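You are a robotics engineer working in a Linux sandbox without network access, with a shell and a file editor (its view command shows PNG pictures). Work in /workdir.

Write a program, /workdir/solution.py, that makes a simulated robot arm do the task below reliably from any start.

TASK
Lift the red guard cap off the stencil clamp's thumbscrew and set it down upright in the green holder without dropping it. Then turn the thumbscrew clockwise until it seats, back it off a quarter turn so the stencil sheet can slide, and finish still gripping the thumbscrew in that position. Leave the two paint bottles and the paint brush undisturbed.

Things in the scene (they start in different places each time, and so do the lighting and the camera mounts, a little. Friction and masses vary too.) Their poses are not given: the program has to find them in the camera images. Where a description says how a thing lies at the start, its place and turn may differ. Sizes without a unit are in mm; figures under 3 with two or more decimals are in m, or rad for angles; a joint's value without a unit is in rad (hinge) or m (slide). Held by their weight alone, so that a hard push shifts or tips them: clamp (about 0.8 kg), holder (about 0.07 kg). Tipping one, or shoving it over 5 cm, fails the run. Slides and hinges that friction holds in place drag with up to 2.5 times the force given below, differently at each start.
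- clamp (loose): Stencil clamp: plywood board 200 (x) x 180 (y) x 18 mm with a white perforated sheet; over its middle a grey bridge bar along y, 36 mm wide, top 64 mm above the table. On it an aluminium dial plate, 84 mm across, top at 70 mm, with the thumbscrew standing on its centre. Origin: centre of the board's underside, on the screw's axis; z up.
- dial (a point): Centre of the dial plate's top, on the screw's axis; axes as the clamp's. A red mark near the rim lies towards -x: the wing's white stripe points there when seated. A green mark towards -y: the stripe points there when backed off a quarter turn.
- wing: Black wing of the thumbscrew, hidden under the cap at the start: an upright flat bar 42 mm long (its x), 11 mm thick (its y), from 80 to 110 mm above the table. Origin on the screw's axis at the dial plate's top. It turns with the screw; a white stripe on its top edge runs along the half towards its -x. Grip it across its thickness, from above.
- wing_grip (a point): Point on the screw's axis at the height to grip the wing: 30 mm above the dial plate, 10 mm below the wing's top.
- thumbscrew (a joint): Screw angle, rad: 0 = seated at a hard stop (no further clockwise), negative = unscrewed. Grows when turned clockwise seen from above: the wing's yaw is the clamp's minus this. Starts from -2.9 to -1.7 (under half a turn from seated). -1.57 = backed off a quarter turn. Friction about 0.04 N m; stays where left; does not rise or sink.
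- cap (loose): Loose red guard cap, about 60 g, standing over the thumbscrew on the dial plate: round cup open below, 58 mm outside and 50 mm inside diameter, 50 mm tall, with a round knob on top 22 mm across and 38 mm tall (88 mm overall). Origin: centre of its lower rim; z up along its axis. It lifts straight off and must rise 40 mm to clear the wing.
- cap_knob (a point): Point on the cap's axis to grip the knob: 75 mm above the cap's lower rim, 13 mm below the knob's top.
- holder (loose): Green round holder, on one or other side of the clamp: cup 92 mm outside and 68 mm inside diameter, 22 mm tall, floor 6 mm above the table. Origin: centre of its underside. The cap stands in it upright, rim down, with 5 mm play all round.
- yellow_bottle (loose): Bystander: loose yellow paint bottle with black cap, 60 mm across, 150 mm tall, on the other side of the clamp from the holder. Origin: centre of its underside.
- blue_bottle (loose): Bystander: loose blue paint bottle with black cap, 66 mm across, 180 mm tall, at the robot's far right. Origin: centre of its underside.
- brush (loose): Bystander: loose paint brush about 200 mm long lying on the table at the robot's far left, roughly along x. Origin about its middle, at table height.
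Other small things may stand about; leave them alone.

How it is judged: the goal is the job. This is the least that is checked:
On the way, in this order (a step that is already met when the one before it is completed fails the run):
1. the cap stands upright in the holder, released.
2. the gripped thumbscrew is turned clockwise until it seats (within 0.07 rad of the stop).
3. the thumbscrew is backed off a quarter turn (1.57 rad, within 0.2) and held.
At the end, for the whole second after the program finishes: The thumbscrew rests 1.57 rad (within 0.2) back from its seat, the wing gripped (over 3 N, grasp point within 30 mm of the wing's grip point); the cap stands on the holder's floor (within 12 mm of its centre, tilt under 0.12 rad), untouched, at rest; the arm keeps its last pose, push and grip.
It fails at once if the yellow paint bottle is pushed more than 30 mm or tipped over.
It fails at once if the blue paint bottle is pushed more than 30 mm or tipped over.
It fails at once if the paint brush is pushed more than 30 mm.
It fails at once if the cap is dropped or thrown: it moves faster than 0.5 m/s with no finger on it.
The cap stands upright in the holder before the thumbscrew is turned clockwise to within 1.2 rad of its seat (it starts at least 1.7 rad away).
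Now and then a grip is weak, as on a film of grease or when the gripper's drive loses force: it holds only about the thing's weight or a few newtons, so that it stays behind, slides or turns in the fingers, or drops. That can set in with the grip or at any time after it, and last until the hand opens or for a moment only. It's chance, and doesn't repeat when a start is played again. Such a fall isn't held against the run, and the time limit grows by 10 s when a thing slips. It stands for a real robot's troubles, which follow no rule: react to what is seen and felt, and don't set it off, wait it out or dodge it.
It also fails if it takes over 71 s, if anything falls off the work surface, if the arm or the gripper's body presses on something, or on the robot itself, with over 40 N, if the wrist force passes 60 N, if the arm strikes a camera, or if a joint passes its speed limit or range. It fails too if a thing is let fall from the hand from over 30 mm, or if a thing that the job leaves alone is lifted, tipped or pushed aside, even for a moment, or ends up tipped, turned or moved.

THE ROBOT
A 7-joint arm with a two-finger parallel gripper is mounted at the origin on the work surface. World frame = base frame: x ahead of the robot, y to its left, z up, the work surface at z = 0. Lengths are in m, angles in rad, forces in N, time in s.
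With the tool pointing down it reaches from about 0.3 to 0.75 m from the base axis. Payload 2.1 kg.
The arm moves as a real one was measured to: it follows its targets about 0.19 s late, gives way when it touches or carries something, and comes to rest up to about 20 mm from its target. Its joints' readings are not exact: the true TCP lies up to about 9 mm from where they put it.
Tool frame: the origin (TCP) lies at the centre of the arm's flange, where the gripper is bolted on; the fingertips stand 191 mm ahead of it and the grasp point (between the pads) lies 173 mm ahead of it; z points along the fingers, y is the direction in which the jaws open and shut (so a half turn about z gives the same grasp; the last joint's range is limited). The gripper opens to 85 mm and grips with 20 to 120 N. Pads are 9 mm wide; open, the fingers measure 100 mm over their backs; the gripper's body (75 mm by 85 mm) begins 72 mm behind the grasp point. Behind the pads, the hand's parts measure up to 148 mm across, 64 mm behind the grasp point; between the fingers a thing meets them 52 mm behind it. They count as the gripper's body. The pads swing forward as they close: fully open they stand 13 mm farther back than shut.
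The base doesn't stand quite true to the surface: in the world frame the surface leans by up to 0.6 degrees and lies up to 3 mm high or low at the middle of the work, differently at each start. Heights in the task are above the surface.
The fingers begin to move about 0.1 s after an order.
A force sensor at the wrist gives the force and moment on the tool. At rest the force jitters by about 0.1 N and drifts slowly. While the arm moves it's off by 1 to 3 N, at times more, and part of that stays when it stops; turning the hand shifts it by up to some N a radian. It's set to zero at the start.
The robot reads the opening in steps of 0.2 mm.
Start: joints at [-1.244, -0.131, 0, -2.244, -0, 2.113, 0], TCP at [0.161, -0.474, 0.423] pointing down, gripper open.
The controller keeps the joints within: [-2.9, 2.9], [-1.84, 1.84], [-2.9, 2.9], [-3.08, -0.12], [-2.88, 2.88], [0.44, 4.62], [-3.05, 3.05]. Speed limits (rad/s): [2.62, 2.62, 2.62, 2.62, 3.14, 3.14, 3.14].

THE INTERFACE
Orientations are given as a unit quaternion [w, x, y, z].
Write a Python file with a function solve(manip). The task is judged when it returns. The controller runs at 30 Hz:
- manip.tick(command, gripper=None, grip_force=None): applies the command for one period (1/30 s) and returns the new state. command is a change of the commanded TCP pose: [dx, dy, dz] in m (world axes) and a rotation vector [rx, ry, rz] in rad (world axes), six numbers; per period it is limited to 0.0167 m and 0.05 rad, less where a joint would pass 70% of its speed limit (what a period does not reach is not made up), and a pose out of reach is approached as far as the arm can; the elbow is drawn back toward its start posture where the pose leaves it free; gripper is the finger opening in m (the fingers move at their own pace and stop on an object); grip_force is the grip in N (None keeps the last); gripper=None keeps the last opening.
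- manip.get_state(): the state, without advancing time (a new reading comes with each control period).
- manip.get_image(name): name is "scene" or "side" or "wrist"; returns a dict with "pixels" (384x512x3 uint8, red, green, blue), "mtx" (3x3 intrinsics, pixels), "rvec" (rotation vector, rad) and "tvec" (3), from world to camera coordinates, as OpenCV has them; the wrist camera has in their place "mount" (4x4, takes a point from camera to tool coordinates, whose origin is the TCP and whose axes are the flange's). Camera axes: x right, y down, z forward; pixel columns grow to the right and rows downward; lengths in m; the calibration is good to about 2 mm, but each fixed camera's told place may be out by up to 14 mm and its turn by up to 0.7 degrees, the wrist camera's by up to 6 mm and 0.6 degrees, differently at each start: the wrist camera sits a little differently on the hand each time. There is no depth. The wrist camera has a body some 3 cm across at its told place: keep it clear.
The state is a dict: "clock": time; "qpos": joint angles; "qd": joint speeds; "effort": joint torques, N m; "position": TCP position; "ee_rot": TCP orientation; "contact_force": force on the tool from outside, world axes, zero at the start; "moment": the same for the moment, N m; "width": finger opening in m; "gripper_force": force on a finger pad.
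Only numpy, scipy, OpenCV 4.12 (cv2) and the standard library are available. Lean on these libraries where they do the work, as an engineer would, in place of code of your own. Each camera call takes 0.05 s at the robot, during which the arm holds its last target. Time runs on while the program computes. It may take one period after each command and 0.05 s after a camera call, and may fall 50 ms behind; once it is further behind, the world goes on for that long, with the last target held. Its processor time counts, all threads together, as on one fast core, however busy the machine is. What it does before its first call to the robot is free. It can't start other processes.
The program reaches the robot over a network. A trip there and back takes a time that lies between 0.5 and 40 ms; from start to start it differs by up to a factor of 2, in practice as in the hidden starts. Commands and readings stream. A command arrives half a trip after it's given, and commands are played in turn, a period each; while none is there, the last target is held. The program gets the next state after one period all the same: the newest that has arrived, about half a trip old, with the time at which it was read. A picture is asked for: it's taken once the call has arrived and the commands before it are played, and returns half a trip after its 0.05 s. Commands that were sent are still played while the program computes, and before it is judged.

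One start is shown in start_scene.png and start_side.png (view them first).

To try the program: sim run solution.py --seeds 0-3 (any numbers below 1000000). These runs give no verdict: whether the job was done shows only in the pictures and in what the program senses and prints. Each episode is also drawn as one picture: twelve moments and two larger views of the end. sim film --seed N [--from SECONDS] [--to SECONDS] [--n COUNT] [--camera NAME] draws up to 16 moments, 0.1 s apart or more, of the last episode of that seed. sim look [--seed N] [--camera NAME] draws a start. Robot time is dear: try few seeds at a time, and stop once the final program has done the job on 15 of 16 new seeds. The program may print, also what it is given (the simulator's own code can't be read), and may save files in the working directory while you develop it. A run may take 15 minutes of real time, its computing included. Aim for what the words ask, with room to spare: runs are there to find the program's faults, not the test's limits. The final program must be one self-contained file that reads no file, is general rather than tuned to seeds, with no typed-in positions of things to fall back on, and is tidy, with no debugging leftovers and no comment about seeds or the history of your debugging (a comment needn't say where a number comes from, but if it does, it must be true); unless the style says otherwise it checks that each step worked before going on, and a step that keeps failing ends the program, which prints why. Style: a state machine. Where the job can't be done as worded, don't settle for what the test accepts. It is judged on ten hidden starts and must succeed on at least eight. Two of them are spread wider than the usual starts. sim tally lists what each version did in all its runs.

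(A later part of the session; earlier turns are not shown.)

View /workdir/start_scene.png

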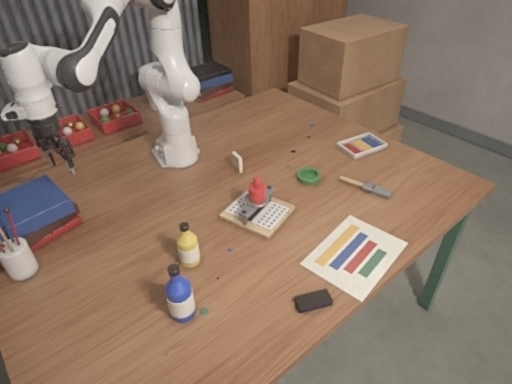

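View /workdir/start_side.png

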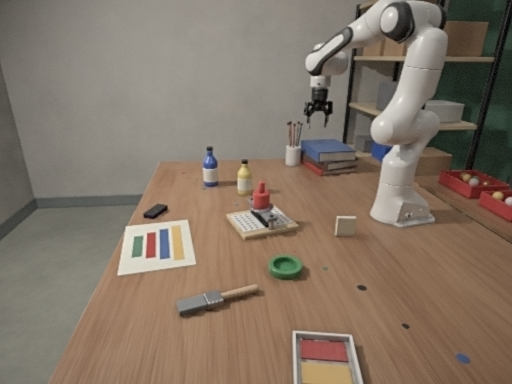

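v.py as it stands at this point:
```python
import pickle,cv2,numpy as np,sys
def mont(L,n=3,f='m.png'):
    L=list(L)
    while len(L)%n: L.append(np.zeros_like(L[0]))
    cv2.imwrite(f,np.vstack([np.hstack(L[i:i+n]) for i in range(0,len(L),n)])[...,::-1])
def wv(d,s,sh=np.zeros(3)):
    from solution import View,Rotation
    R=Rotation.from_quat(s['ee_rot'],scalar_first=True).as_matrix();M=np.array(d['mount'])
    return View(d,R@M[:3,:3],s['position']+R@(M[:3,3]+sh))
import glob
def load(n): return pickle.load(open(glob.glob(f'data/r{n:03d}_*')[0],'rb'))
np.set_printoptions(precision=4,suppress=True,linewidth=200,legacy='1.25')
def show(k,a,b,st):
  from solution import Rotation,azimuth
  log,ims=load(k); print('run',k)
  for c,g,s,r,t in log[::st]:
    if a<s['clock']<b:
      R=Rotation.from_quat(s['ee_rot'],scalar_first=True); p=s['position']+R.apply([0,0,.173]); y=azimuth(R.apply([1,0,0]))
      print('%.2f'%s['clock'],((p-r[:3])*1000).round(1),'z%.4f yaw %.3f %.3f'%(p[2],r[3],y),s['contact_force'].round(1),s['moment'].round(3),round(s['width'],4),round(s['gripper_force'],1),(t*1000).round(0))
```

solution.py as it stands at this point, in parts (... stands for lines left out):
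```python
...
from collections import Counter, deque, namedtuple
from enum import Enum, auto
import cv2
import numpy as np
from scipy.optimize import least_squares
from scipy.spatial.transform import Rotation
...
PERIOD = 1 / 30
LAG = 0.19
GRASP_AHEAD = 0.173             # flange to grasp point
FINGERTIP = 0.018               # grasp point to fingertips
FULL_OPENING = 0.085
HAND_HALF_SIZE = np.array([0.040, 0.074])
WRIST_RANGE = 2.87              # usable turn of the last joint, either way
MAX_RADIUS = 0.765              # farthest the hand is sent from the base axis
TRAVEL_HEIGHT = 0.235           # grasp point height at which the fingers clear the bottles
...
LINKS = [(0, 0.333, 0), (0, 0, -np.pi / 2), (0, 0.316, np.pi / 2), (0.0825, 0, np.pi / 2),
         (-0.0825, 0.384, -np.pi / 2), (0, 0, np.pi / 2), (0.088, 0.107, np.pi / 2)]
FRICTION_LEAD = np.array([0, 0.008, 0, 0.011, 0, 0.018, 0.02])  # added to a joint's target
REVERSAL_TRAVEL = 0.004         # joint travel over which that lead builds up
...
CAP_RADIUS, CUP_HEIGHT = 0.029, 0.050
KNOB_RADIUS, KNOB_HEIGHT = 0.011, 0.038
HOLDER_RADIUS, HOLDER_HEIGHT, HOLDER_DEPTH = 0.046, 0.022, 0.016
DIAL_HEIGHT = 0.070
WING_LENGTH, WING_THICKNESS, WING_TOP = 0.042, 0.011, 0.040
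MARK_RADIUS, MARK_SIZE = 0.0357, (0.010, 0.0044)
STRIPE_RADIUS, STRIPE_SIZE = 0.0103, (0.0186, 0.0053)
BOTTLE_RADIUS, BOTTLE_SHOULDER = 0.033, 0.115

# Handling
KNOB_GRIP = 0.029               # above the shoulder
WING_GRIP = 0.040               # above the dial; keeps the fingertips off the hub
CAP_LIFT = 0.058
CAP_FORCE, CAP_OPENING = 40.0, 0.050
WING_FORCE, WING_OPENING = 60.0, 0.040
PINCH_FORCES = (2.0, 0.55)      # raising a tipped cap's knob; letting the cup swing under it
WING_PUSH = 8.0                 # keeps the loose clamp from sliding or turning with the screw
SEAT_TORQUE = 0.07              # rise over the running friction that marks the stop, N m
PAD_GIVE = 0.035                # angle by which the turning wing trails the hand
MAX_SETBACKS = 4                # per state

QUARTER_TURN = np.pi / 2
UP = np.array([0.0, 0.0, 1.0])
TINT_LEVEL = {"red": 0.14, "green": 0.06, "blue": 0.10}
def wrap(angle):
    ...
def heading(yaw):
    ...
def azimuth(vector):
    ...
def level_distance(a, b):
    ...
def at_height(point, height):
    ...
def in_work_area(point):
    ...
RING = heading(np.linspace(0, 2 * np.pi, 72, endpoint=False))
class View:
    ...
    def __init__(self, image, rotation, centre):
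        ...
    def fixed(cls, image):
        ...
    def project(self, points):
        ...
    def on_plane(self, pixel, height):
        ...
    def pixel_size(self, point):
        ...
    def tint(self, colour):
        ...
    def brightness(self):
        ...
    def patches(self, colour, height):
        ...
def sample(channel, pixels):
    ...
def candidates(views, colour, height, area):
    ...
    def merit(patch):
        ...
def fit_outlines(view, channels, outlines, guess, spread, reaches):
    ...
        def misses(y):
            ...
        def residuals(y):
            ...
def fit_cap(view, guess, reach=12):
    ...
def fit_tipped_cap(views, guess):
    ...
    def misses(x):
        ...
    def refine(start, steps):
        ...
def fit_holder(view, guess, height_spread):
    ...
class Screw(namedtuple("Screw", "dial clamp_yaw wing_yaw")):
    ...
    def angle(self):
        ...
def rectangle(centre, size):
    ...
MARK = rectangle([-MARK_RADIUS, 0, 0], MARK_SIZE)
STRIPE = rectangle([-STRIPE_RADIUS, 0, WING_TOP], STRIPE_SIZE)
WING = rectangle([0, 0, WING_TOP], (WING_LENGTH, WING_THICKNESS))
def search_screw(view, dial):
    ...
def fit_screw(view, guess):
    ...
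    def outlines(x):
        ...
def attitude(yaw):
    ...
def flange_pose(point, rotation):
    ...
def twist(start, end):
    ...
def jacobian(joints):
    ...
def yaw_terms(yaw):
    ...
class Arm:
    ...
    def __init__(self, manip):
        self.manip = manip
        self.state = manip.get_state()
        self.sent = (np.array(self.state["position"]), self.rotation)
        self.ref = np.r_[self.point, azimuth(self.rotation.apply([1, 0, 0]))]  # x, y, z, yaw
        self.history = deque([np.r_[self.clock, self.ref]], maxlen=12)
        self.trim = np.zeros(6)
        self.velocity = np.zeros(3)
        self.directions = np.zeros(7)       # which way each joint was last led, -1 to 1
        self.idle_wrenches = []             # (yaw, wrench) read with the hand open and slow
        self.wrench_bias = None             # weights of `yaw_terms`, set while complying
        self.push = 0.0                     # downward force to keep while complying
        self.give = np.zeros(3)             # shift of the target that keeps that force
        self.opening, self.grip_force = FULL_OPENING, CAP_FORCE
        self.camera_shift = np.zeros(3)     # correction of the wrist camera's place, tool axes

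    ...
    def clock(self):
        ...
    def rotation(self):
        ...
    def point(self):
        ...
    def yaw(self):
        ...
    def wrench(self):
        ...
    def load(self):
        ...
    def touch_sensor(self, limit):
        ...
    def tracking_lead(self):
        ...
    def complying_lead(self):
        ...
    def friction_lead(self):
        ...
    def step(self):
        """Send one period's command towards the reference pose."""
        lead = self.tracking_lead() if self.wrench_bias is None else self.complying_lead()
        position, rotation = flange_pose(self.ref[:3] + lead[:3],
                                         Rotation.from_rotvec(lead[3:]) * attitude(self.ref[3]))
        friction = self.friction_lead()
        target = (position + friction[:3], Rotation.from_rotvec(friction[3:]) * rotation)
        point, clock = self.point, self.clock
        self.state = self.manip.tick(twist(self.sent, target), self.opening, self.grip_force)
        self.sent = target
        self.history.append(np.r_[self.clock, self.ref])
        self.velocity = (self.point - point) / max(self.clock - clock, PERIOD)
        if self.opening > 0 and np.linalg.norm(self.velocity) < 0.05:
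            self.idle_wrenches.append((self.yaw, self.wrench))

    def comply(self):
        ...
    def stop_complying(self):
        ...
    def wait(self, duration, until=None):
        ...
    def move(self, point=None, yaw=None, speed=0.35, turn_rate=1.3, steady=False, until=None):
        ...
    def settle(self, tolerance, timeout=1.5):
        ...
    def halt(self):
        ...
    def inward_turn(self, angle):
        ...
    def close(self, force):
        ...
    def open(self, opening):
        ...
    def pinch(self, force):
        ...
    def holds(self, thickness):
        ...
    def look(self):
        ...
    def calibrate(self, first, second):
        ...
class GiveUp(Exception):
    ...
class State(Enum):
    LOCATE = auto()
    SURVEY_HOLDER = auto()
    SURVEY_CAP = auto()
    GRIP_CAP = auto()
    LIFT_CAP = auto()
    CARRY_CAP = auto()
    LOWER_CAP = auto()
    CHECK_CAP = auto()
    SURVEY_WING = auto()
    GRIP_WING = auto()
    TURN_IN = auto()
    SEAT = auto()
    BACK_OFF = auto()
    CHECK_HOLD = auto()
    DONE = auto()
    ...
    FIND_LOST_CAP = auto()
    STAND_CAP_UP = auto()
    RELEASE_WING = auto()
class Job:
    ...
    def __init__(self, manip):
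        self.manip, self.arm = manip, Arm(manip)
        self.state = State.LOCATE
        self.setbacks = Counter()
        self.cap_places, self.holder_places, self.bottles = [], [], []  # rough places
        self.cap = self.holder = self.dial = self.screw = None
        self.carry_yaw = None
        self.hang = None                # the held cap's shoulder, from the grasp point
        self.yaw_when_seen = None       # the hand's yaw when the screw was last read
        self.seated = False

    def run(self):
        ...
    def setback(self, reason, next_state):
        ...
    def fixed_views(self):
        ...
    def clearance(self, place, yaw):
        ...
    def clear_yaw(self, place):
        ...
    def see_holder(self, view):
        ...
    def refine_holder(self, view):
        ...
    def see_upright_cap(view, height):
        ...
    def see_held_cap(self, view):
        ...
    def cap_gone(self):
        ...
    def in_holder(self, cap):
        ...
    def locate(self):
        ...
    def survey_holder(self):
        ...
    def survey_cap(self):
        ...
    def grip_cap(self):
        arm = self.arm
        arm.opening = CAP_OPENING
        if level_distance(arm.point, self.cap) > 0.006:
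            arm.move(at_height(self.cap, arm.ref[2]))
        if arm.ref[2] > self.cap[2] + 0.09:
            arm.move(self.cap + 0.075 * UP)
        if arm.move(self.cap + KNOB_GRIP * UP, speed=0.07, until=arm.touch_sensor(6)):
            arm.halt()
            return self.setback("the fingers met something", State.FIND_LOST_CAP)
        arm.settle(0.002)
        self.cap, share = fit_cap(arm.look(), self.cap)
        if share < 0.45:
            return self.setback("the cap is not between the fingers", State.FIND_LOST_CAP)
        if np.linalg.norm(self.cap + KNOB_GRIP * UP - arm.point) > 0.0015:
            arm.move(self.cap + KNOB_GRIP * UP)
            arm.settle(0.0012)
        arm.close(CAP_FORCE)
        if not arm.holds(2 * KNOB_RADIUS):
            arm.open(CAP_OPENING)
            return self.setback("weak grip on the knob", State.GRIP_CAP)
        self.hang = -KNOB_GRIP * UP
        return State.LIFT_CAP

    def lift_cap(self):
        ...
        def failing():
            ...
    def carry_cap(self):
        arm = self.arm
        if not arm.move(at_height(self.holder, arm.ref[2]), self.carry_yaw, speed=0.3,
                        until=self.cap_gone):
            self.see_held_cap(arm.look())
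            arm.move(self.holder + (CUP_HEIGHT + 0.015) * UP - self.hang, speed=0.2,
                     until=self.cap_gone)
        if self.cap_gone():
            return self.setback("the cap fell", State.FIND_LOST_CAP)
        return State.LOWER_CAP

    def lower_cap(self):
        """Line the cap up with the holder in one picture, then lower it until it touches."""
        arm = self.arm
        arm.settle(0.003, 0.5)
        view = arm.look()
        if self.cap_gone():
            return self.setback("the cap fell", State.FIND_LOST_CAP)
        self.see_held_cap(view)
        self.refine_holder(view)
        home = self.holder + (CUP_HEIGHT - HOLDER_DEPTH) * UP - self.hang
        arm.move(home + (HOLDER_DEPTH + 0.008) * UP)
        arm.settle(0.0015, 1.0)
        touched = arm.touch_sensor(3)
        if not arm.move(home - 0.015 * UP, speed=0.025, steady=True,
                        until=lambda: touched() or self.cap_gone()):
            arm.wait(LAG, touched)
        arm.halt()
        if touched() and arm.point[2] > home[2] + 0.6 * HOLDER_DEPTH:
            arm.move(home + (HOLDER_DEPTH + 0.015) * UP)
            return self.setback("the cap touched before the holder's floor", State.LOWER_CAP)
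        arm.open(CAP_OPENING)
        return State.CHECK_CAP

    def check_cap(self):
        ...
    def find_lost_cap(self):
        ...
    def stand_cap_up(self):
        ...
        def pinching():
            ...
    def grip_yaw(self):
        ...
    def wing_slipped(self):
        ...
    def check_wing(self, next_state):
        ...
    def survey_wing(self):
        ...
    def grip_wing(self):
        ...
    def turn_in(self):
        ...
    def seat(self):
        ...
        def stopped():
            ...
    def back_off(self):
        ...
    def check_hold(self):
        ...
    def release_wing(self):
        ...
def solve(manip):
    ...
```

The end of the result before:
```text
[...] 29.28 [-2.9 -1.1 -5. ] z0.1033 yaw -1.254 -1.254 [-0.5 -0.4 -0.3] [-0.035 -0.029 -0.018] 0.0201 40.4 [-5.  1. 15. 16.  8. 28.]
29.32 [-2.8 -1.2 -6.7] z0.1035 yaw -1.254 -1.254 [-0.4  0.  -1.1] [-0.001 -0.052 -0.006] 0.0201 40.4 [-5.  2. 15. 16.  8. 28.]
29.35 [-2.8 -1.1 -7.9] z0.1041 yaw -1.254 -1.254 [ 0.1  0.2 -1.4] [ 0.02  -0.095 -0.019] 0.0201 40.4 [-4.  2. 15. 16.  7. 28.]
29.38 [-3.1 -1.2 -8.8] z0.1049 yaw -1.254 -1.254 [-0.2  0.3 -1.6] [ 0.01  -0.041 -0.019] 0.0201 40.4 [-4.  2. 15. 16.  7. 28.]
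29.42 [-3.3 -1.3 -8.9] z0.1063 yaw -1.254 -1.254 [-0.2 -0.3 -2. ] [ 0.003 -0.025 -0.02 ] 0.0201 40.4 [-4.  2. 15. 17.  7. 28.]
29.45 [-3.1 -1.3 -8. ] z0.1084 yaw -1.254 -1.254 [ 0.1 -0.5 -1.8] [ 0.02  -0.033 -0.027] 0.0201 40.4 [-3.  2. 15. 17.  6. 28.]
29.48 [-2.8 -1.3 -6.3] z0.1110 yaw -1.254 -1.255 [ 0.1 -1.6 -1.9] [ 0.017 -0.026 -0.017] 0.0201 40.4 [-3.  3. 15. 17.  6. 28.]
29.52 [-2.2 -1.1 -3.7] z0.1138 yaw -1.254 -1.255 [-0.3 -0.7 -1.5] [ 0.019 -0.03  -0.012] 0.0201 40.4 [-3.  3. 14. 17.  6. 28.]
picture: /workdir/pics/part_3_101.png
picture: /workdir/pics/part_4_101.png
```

```bash
cd /workdir; cat > t.py <<'E'
from v import *
import solution as N
from solution import *
def pt(s):
    R=Rotation.from_quat(s['ee_rot'],scalar_first=True); return R,s['position']+R.apply([0,0,.173])
for k in list(range(9,16))+list(range(20,28))+[31,36,37,38,39,40,41,42,43,44,45]:
  log,ims=load(k); W=[(d,s) for n,d,s in ims if n=='wrist']
  class M:
    def get_state(s): return log[0][2]
  j=Job(M())
  S=[(Job.see_upright_cap(wv(d,s),.12),pt(s)[0]) for d,s in W[1:8] if s['width']>.08 and pt(s)[1][2]<.21]
  S=[x for x in S if x[0] is not None][-2:]
  sh=j.arm.calibrate(*S); j.see_holder(wv(*W[0],sh)); h0=j.holder.copy()
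  out=''
  for i,(d,s) in enumerate(W):
    R,p=pt(s); v=wv(d,s,sh)
    if level_distance(p,h0)<.02 and i>3:
      f=lambda x:(R.inv().apply(x)*1e3).round(1)
      if s['width']<.025 and p[2]<.14:
        j.refine_holder(v); c,q=fit_cap(v,p-.029*UP,6); out+=' hang %s h-h0 %s'%(f(c-p),f(j.holder-h0)); h1=j.holder.copy()
      elif s['width']>.045 and p[2]<.16:
        c=j.see_upright_cap(v,.056); h,q=fit_holder(v,j.holder,.002)
        if c is not None: out+=' | after: cap-holder %s holder moved %s'%(f(c-h),f(h-h1))
  print(k,(sh*1e3).round(1),'r%.2f'%np.hypot(*h0[:2]),out)
E
python3 t.py
```

View /workdir/pics/part_3_101.png

View /workdir/pics/part_4_101.png

```text
9 [-1.8  0.5  0. ] r0.66  hang [-0.4  0.  30.9] h-h0 [-1.5 -2.4  2.5] hang [-0.5  0.  30.2] h-h0 [-1.7 -2.2  3.4] | after: cap-holder [  1.    0.3 -29.2] holder moved [0.6 0.4 0.8] | after: cap-holder [  1.2   0.5 -28.6] holder moved [0.8 0.3 0.7]
10 [-6.2  1.5  0. ] r0.45  hang [ 0.  -0.2 30.1] h-h0 [-2.5  0.1 -1.8] hang [-0.1 -0.3 29.6] h-h0 [-2.6  0.2 -1.9] | after: cap-holder [  2.2  -1.5 -32. ] holder moved [-0.2  0.1  0.9] | after: cap-holder [  2.2  -1.6 -32.3] holder moved [-0.2  0.1  1.1]
11 [-1.9  0.4  0. ] r0.59  hang [-0.7 -0.3 32. ] h-h0 [-3.1  0.8 -2.1] hang [-0.9 -0.3 30.6] h-h0 [-3.   0.8 -2.9] hang [-1.1 -0.1 29.6] h-h0 [-3.1  0.9 -3.3] hang [-1.  -0.2 30.2] h-h0 [-2.9  1.  -2.1] | after: cap-holder [  0.7  -1.8 -33.4] holder moved [ 0.  -0.4  0.2] | after: cap-holder [  0.7  -1.8 -34.1] holder moved [ 0.  -0.3  0.5]
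12 [-2.   0.6  0. ] r0.66  hang [ 0.2 -0.2 31.7] h-h0 [-1.7 -2.9  2.4] hang [-0.  -0.1 30.3] h-h0 [-1.7 -2.8  2.6] | after: cap-holder [  1.   -0.4 -29. ] holder moved [0.5 0.9 0.8] | after: cap-holder [  1.2  -0.3 -28.9] holder moved [0.5 0.8 1. ]
13 [2.3 2.1 0. ] r0.59  hang [-0.5 -0.  28.3] h-h0 [-3.1  0.5 -0. ] hang [-0.5 -0.  28.1] h-h0 [-3.1  0.6  0.2] | after: cap-holder [  1.6  -0.6 -28.9] holder moved [ 0.6 -0.1  0.1] | after: cap-holder [  1.6  -0.7 -29.3] holder moved [ 0.6 -0.   0.4]
14 [-1.9  0.4  0. ] r0.59  hang [ 0.7 -0.3 31.5] h-h0 [-3.8  1.  -2. ] hang [ 0.7 -0.3 31.6] h-h0 [-3.8  1.  -2.6] | after: cap-holder [  0.6   0.6 -34.3] holder moved [ 0.7 -0.   1. ] | after: cap-holder [  0.7   0.5 -34. ] holder moved [ 0.5 -0.1  0.8]
15 [-6.4  1.6  0. ] r0.45  hang [ 0.6 -0.1 30.5] h-h0 [-3.1  0.5 -1.6] hang [ 0.7 -0.1 31.3] h-h0 [-3.   0.6 -1.6] | after: cap-holder [  1.2  -0.9 -32.4] holder moved [ 0.4 -0.3  1.1] | after: cap-holder [  1.   -0.9 -33.2] holder moved [ 0.5 -0.4  1.4]
20 [-0.   0.2  0. ] r0.63  hang [-1.7 -0.5 26.2] h-h0 [-1.8 -2.1  2.3] hang [-1.7 -0.4 26.3] h-h0 [-1.7 -2.2  2.2] | after: cap-holder [  1.2   0.  -29.5] holder moved [0.3 0.9 0.3] | after: cap-holder [  1.    0.1 -29.8] holder moved [0.3 0.7 0.4]
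21 [-5.6 -3.9  0. ] r0.52  hang [-0.5 -0.3 30.3] h-h0 [-2.3 -2.5  0.1] hang [-0.4 -0.3 30.2] h-h0 [-2.4 -2.4  0.5] | after: cap-holder [  0.3  -0.8 -32.4] holder moved [0.6 0.6 0.6] | after: cap-holder [  0.3  -0.8 -32.3] holder moved [0.6 0.7 0.9]
22 [-1.7  3.9  0. ] r0.70  hang [ 0.  -0.2 28.3] h-h0 [-0.9  1.5  0.6] hang [ 0.1 -0.2 28.5] h-h0 [-0.9  1.5  0.9] | after: cap-holder [  0.8  -1.3 -32.4] holder moved [ 0.1 -0.1  0.7] | after: cap-holder [  1.1  -1.3 -32. ] holder moved [-0.  -0.2  0.4]
23 [-6.8  3.2  0. ] r0.71  hang [ 0.2  0.5 30.2] h-h0 [-2.  -0.5  2.4] hang [ 0.3  0.4 30.5] h-h0 [-2.2 -0.3  2.3] | after: cap-holder [  0.4  -1.1 -31.1] holder moved [0.4 0.1 1.2] | after: cap-holder [  0.7  -1.2 -30.2] holder moved [ 0.4 -0.   1. ]
24 [-4.5  1.4  0. ] r0.54  hang [-1.  -0.6 29.1] h-h0 [-0.8 -3.   0.4] hang [-1.  -0.7 29. ] h-h0 [-0.8 -3.   0.2] | after: cap-holder [  0.9  -0.4 -31.3] holder moved [-0.   1.   1.4] | after: cap-holder [  1.   -0.4 -31.2] holder moved [-0.1  1.1  1.8]
25 [-5.1 -0.5  0. ] r0.60  hang [-0.4 -0.3 31. ] h-h0 [-1.8  0.6  0.3] hang [-0.4 -0.3 31.1] h-h0 [-1.7  0.6  0.8] | after: cap-holder [  0.8  -1.  -34.1] holder moved [0.6 0.1 0.3] | after: cap-holder [  1.   -1.2 -34. ] holder moved [0.5 0.1 0.5]
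26 [-1.8 -5.1  0. ] r0.59  hang [-1.4 -0.4 29.1] h-h0 [-3.2  0.4  0.3] hang [-1.5 -0.4 28.7] h-h0 [-3.   0.4  0.2] | after: cap-holder [  1.5  -1.3 -32.7] holder moved [0.6 0.3 0.3] | after: cap-holder [  1.2  -1.2 -33.3] holder moved [0.8 0.1 0.8]
27 [1.4 0.  0. ] r0.71  hang [-0.   0.1 28.4] h-h0 [-1.4 -1.6  3.4] hang [-0.1  0.2 28.2] h-h0 [-1.3 -1.5  3.8] | after: cap-holder [  2.7  -1.4 -28.2] holder moved [0.1 0.5 0.2] | after: cap-holder [  3.   -1.5 -27. ] holder moved [0.2 0.5 0.3]
31 [-3.5 -1.   0. ] r0.67  hang [-0.2 -0.  31.4] h-h0 [-1.9 -0.6  0.2] | after: cap-holder [  1.6  -2.3 -29.5] holder moved [1.  0.1 0.7]
36 [-5.6 -3.9  0. ] r0.52  hang [-0.3 -0.2 29.4] h-h0 [5.4 3.4 0.4] | after: cap-holder [  0.8  -1.2 -32.8] holder moved [0.3 0.4 0.9]
37 [-3.1  1.7  0. ] r0.58  hang [ 0.5 -0.1 28.1] h-h0 [9.  4.3 2.2] | after: cap-holder [  0.9  -0.6 -29.9] holder moved [0.3 0.9 0.2]
38 [-1.7  4.1  0. ] r0.70  hang [ 1.1 -0.1 31.3] h-h0 [-9.5 -9.9  0.6] hang [ 0.8 -0.1 29.9] h-h0 [-9.8 -9.1  1.4] | after: cap-holder [ -0.4  -1.1 -32.5] holder moved [ 0.3 -0.8  0.3]
39 [-3.2 -1.1  0. ] r0.61  hang [ 0.8  0.3 32.8] h-h0 [-1.5 -2.3  3.5] | after: cap-holder [  1.6  -1.2 -29.7] holder moved [-0.1  0.8  0.9]
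40 [-5.4  1.6  0. ] r0.64  hang [-0.1 -0.3 30.6] h-h0 [-2.  -1.6  1.5] | after: cap-holder [  0.5  -0.6 -30.1] holder moved [0.5 0.6 1. ]
41 [-3.2 -2.6  0. ] r0.62  hang [-0.2 -0.3 30.9] h-h0 [-1.6  0.1 -1. ] | after: cap-holder [  0.4  -0.7 -33.1] holder moved [0.4 0.3 1.2]
42 [-4.8  1.   0. ] r0.71  hang [-0.  -0.2 29.8] h-h0 [-1.7  0.3  1.6] hang [ 0.1 -0.  30.5] h-h0 [-2.   1.1  2.6] hang [ 0.  -0.1 30. ] h-h0 [-1.6  1.4  2.3] hang [ 0.  -0.1 30. ] h-h0 [-1.4  1.1  2.8]
43 [-0.9  0.6  0. ] r0.47  hang [-1.7 -0.5 32.2] h-h0 [ 0.6 -2.6  0.8] | after: cap-holder [ -1.9   1.1 -32. ] holder moved [-0.   0.6  0.9]
44 [-4.7  0.6  0. ] r0.71  hang [-0.2 -0.5 29.7] h-h0 [-1.7  0.2  1.7] hang [-0.  -0.5 30.2] h-h0 [-1.9  0.9  2.4] hang [ 0.1 -0.4 30.4] h-h0 [-1.6  1.4  2.4] hang [-0.2 -0.5 29.5] h-h0 [-1.5  1.1  2.5]
45 [-1.3  1.1  0. ] r0.47  hang [-0.3 -0.2 28.8] h-h0 [-2.1 -0.7  0.8] | after: cap-holder [  1.1  -0.8 -32. ] holder moved [ 0.6 -0.1  1.6]
```

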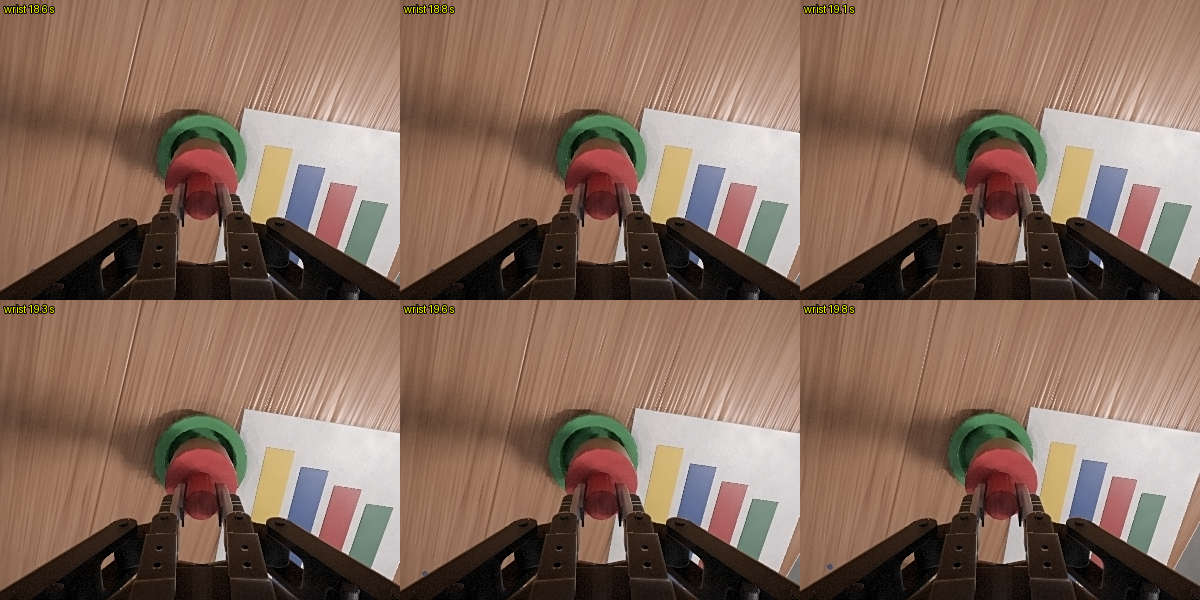

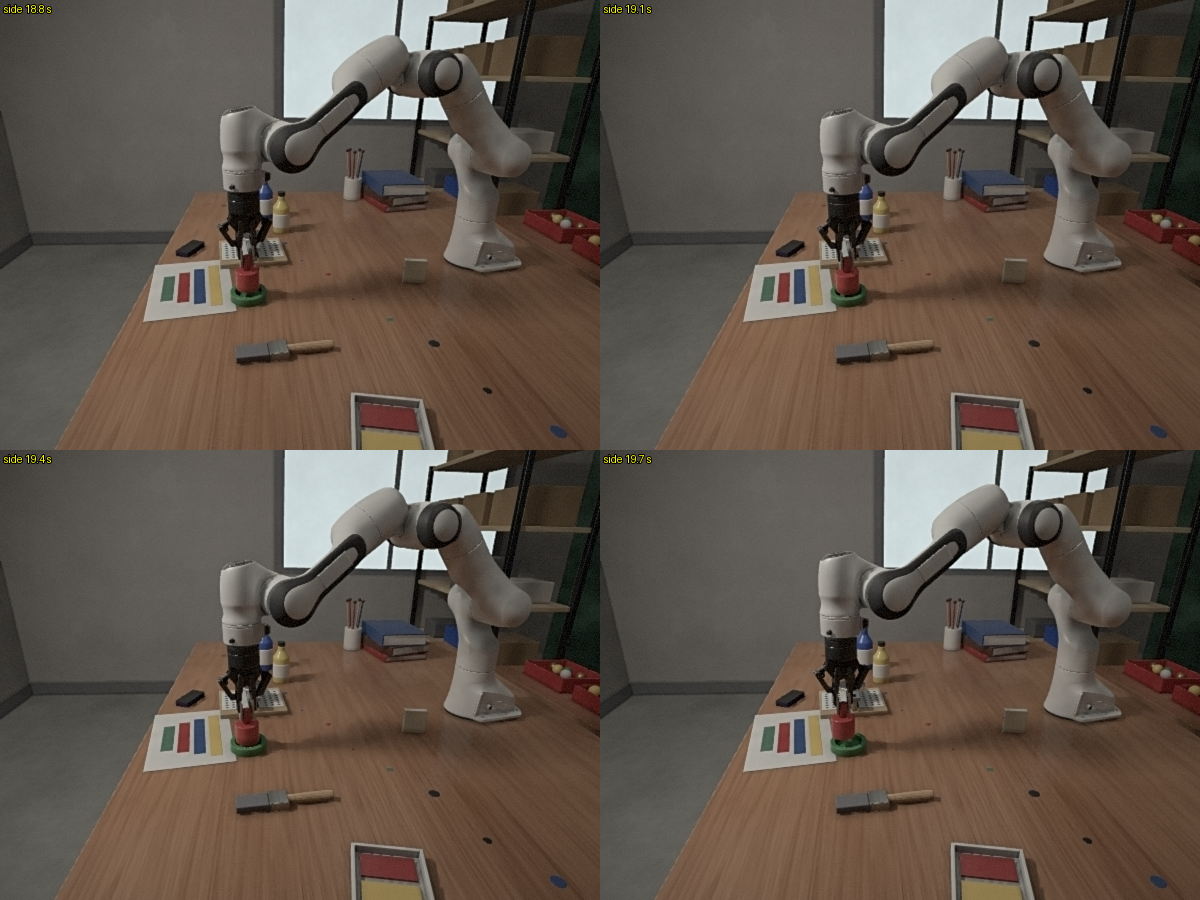

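```bash
cd /workdir; cat > t.py <<'E'
from v import *
from solution import *
def pt(s):
    R=Rotation.from_quat(s['ee_rot'],scalar_first=True); return R,s['position']+R.apply([0,0,.173])
for k in range(9,46):
  log,ims=load(k); S=[l[2] for l in log]; Wr=np.array([np.r_[s['contact_force'],s['moment']] for s in S]); last=-9
  for i,s in enumerate(S[20:-10],20):
    R,p=pt(s)
    b=np.median(Wr[i-12:i],0)
    if abs(s['width']-.0205)<.002 and s['gripper_force']>20 and p[2]<.12 and Wr[i,2]-b[2]>2.8 and s['clock']>last+1.5:
      last=s['clock']; w=(Wr[i:i+5]-b).mean(0); m=w[3:]-np.cross([0,0,-.253],w[:3]); r=np.array([-m[1],m[0],0])/w[2]
      print(k,'%.1f z %.4f'%(s['clock'],p[2]),'RIM' if p[2]>.097 else '   ','F',w[:3].round(1),'r hand',(R.inv().apply(r)[:2]*1e3).round(),'track hand',(R.inv().apply(p-log[i][3][:3])[:2]*1e3).round(1))
E
python3 t.py
```

```text
9 16.8 z 0.0865     F [-1.3  0.9  4. ] r hand [ 0. -3.] track hand [0.2 0.3]
10 18.4 z 0.0840     F [-1.6 -0.8  5.3] r hand [ 9. -6.] track hand [ 0.1 -0.4]
11 16.3 z 0.0979 RIM F [-0.7 -0.5  4.5] r hand [12. 35.] track hand [1.2 3.6]
11 20.1 z 0.0826     F [-0.4 -0.   2.5] r hand [14. 23.] track hand [ 0.1 -1.8]
12 16.4 z 0.0866     F [-0.9  0.6  3.5] r hand [ 4. 17.] track hand [-0.   0.1]
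13 17.6 z 0.0830     F [-0.7 -0.4  2.4] r hand [-16.  -7.] track hand [ 0.3 -0.3]
14 18.1 z 0.0844     F [-0.6 -0.7  3.7] r hand [-10.  19.] track hand [-0.2  0.8]
15 18.7 z 0.0841     F [-1.1 -0.6  4.5] r hand [-22.  10.] track hand [ 0.  -0.1]
20 16.1 z 0.0922     F [-0.5  0.5  3.8] r hand [-13.  35.] track hand [-0.2 -0.1]
21 15.5 z 0.0832     F [-0.4  0.3  4.7] r hand [-29.  40.] track hand [-0.4 -0.4]
22 19.0 z 0.0902     F [-0.6 -0.7  3.6] r hand [-2. -8.] track hand [ 0.  -0.1]
23 18.1 z 0.0835     F [-0.9  0.5  2.4] r hand [ 30. -14.] track hand [-0.1 -0.2]
24 16.1 z 0.0875     F [-0.1  0.5  3.5] r hand [-35.  19.] track hand [-0.1 -0. ]
25 19.0 z 0.0919     F [-1.1 -0.9  4.4] r hand [ 6. 12.] track hand [0.2 0.1]
26 19.0 z 0.0909     F [-0.9 -1.1  4.4] r hand [-5.  1.] track hand [-0.2 -0.6]
27 17.1 z 0.0889     F [-0.6  0.5  3.1] r hand [-6. 34.] track hand [ 0.6 -1.2]
31 42.9 z 0.0925     F [-1.4 -0.8  4.3] r hand [-17.  -0.] track hand [ 0.6 -1.4]
36 41.6 z 0.0821     F [-0.6  0.7  4.3] r hand [-14.  15.] track hand [ 0.8 -0.8]
37 40.3 z 0.0920     F [-0.9  0.7  3.6] r hand [12. -4.] track hand [0.2 0. ]
38 43.4 z 0.1052 RIM F [-0.4 -0.3  3.1] r hand [ 8. 39.] track hand [1.3 6.1]
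38 45.0 z 0.1048 RIM F [-0.1 -0.2  5.6] r hand [-12.  56.] track hand [2.  6.9]
38 47.1 z 0.0901     F [-0.7 -0.1  2.5] r hand [ 20. -13.] track hand [-0.2 -1.1]
39 39.2 z 0.0889     F [-0.6  0.6  4. ] r hand [-9.  3.] track hand [0.1 0. ]
40 17.0 z 0.0927     F [-0.7  0.7  3. ] r hand [19. 33.] track hand [-0.3 -0.2]
41 17.2 z 0.0873     F [-0.8 -0.6  4. ] r hand [-7.  4.] track hand [-0.4 -0.1]
42 18.5 z 0.1029 RIM F [-0.9 -0.3  4.2] r hand [-4. 27.] track hand [ 0.2 -0.4]
42 20.1 z 0.1030 RIM F [-1.1  0.3  5.2] r hand [15. -3.] track hand [0.  5.2]
42 21.8 z 0.1026 RIM F [-0.2  0.4  2.9] r hand [18. 23.] track hand [-0.3  2.6]
42 23.4 z 0.1027 RIM F [-0.3  0.5  2.7] r hand [18. 37.] track hand [-0.7  3.1]
42 25.0 z 0.1030 RIM F [0.1 0.1 2.9] r hand [24.  1.] track hand [0.3 2.7]
42 28.1 z 0.1029 RIM F [ 0.3 -0.1  2.9] r hand [41.  0.] track hand [0.2 2.4]
43 31.0 z 0.0896     F [-1.1 -0.1  3.1] r hand [-7. 16.] track hand [ 0.1 -0.2]
44 19.2 z 0.1029 RIM F [-0.5  0.1  1.6] r hand [35.  1.] track hand [ 0.5 -0. ]
44 20.9 z 0.1031 RIM F [-0.9 -0.4  2.8] r hand [-22. -15.] track hand [-0.3  6.4]
44 22.6 z 0.1022 RIM F [0.5 0.  1.9] r hand [-1. 73.] track hand [-0.2  3. ]
44 24.2 z 0.1023 RIM F [-0.2  0.2  4.8] r hand [ 5. 61.] track hand [-0.7  3.8]
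44 26.0 z 0.1028 RIM F [-0.   0.2  3.2] r hand [15. 60.] track hand [-0.1  3.2]
44 29.1 z 0.1028 RIM F [0.4 0.3 3. ] r hand [32.  1.] track hand [0.1 3.3]
45 19.0 z 0.0870     F [-1.  -1.   5.4] r hand [-17.  16.] track hand [-0.  -0.3]
```

```bash
cd /workdir; python3 - <<'E'
s=open('solution.py').read()
def rep(a,b):
    global s
    assert s.count(a)==1,a
    s=s.replace(a,b)
rep('''        self.idle_wrenches = []  ''','''        self.recent_wrenches = deque(maxlen=18)
        self.idle_wrenches = []  ''')
rep('''        if self.opening > 0 and np.linalg.norm''','''        self.recent_wrenches.append(self.wrench)
        if self.opening > 0 and np.linalg.norm''')
rep('''    # Control

''','''    def touched_side(self, depth):
        """On which side a held thing has just touched, `depth` below the grasp point."""
        self.wait(4 * PERIOD)
        wrenches = np.array(self.recent_wrenches)
        load = wrenches[-5:].mean(axis=0) - np.median(wrenches[:-5], axis=0)
        moment = load[3:] + np.cross((GRASP_AHEAD + depth) * UP, load[:3])
        return heading(azimuth(moment) + QUARTER_TURN)

    # Control

''')
rep('''        self.yaw_when_seen = None  ''','''        self.aim = np.zeros(3)          # shift of the cap's goal, learnt from touching the rim
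        self.yaw_when_seen = None  ''')
rep('''        self.hang = -KNOB_GRIP * UP
''','''        self.hang, self.aim = -KNOB_GRIP * UP, np.zeros(3)
''')
rep('''arm.move(self.holder + (CUP_HEIGHT + 0.015) * UP - self.hang, speed=0.2,''','''arm.move(self.holder + self.aim + (CUP_HEIGHT + 0.015) * UP - self.hang, speed=0.2,''')
rep('''home = self.holder + (CUP_HEIGHT''','''home = self.holder + self.aim + (CUP_HEIGHT''')
rep('''            arm.move(home + (HOLDER_DEPTH + 0.015) * UP)
            return self.setback("the cap touched before the holder's floor", State.LOWER_CAP)
''','''            self.aim = self.aim - RIM_DODGE * arm.touched_side(CUP_HEIGHT - self.hang[2])
            # Reversing the joints throws the hand sideways; a long stroke lets that die away.
            arm.move(arm.ref[:3] + 0.08 * UP, speed=0.2, until=self.cap_gone)
            return self.setback("the cap touched the holder's rim", State.CARRY_CAP)
''')
rep('''CAP_LIFT = 0.058
''','''CAP_LIFT = 0.058
RIM_SHIFT = 0.003               # away from where the cap touched the holder's rim
''')
s=s.replace('RIM_DODGE','RIM_SHIFT')
open('solution.py','w').write(s)
E
awk 'length>100' solution.py; cat solution.py trace.py.txt rec.py > dev.py; sim run dev.py --seeds 101
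cat > inj3.py <<'E'

_lc = Job.grip_cap
def _g(self):
    r = _lc(self); a = np.random.default_rng(int(self.cap[0]*1e6)).uniform(0, 6.28)
    self.aim = 0.0065 * heading(a); print('  bias', self.aim.round(4)); return r
Job.grip_cap = _g
_ts = Arm.touched_side
def _t(self, d):
    r = _ts(self, d); print('  side', r.round(2)); return r
Arm.touched_side = _t
E
cat solution.py trace.py.txt inj3.py rec.py > dev2.py; sim run dev2.py --seeds 20-22
```

```text
seed 101: ran (47.09 s)
  peaks (forces smoothed over 0.04 s; joint_speed as a share of its limit): {'wrist_N': 8.95, 'joint_speed': 0.5}
  printed:
    20.2 s: LOWER_CAP: the cap touched the holder's rim
      [20.2 lower_cap -> CARRY_CAP] cap-holder [0.0021 0.0004 0.125 ]
      [24.0 lower_cap -> CHECK_CAP] cap-holder [-0.0002  0.0029  0.0343]
      [38.6 grip_wing -> TURN_IN] angle -1.907 clamp 0.144 dial [ 0.6773 -0.077   0.0729]
      [41.2 turn_in -> SEAT] angle -0.078 clamp 0.163 dial [ 0.6767 -0.0758  0.073 ]
      [42.4 seat -> BACK_OFF] angle 0.023 clamp 0.169 dial [ 0.6768 -0.0757  0.073 ]
      [45.6 back_off -> CHECK_HOLD] angle -1.582 clamp 0.146 dial [ 0.677  -0.0768  0.073 ]
    45.8 s: done, thumbscrew held at -1.58 rad
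    data/r046_2385.pkl
seed 101 drawn, picture: /workdir/pics/film_58_101.png
1 run
seed 20: ran (40.02 s)
  peaks (forces smoothed over 0.04 s; joint_speed as a share of its limit): {'wrist_N': 8.71, 'joint_speed': 0.52}
  printed:
      bias [-0.0055  0.0034  0.    ]
      [18.8 lower_cap -> CHECK_CAP] cap-holder [-0.0049  0.0038  0.0269]
      [31.2 grip_wing -> TURN_IN] angle -2.068 clamp 0.047 dial [ 0.6167 -0.1079  0.0755]
      [34.0 turn_in -> SEAT] angle -0.090 clamp 0.077 dial [ 0.6158 -0.1063  0.0755]
      [35.3 seat -> BACK_OFF] angle 0.033 clamp 0.080 dial [ 0.6158 -0.1063  0.0756]
      [38.5 back_off -> CHECK_HOLD] angle -1.597 clamp 0.056 dial [ 0.6165 -0.1076  0.0756]
    38.7 s: done, thumbscrew held at -1.60 rad
    data/r048_80f3.pkl
seed 21: ran (47.92 s)
  peaks (forces smoothed over 0.04 s; joint_speed as a share of its limit): {'wrist_N': 7.31, 'joint_speed': 0.54}
  printed:
      bias [-0.0049 -0.0043  0.    ]
      side [-0.98 -0.2   0.  ]
    17.1 s: LOWER_CAP: the cap touched the holder's rim
      [17.1 lower_cap -> CARRY_CAP] cap-holder [-0.0024 -0.0034  0.125 ]
      side [-0.71 -0.7   0.  ]
    21.4 s: LOWER_CAP: the cap touched the holder's rim
      [21.4 lower_cap -> CARRY_CAP] cap-holder [ 0.0006 -0.0034  0.1243]
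      [25.6 lower_cap -> CHECK_CAP] cap-holder [-0.0002 -0.0015  0.031 ]
      [38.8 grip_wing -> TURN_IN] angle -2.662 clamp -0.470 dial [ 0.5612 -0.07    0.0737]
      [42.4 turn_in -> SEAT] angle -0.044 clamp -0.452 dial [ 0.5606 -0.0694  0.0738]
      [43.2 seat -> BACK_OFF] angle 0.007 clamp -0.444 dial [ 0.5606 -0.069   0.0738]
      [46.4 back_off -> CHECK_HOLD] angle -1.577 clamp -0.464 dial [ 0.5613 -0.0697  0.0739]
    46.6 s: done, thumbscrew held at -1.58 rad
    data/r049_ae56.pkl
seed 22: ran (29.63 s)
  peaks (forces smoothed over 0.04 s; joint_speed as a share of its limit): {'wrist_N': 7.56, 'joint_speed': 0.39}
  printed:
      bias [ 0.0036 -0.0054  0.    ]
      side [-0.93 -0.36  0.  ]
    15.5 s: LOWER_CAP: the cap touched the holder's rim
      [15.5 lower_cap -> CARRY_CAP] cap-holder [ 0.0055 -0.0063  0.1224]
      side [0.13 0.99 0.  ]
    19.9 s: LOWER_CAP: the cap touched the holder's rim
      [19.9 lower_cap -> CARRY_CAP] cap-holder [ 0.0073 -0.0044  0.1228]
      side [-0.99  0.12  0.  ]
    24.2 s: LOWER_CAP: the cap touched the holder's rim
      [24.2 lower_cap -> CARRY_CAP] cap-holder [ 0.0082 -0.0081  0.1227]
      side [-0.96  0.29  0.  ]
    28.3 s: giving up in LOWER_CAP: the cap touched the holder's rim
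    data/r047_225c.pkl
seed 20 drawn, picture: /workdir/pics/film_61_20.png
seed 21 drawn, picture: /workdir/pics/film_61_21.png
seed 22 drawn, picture: /workdir/pics/film_61_22.png
3 run
```

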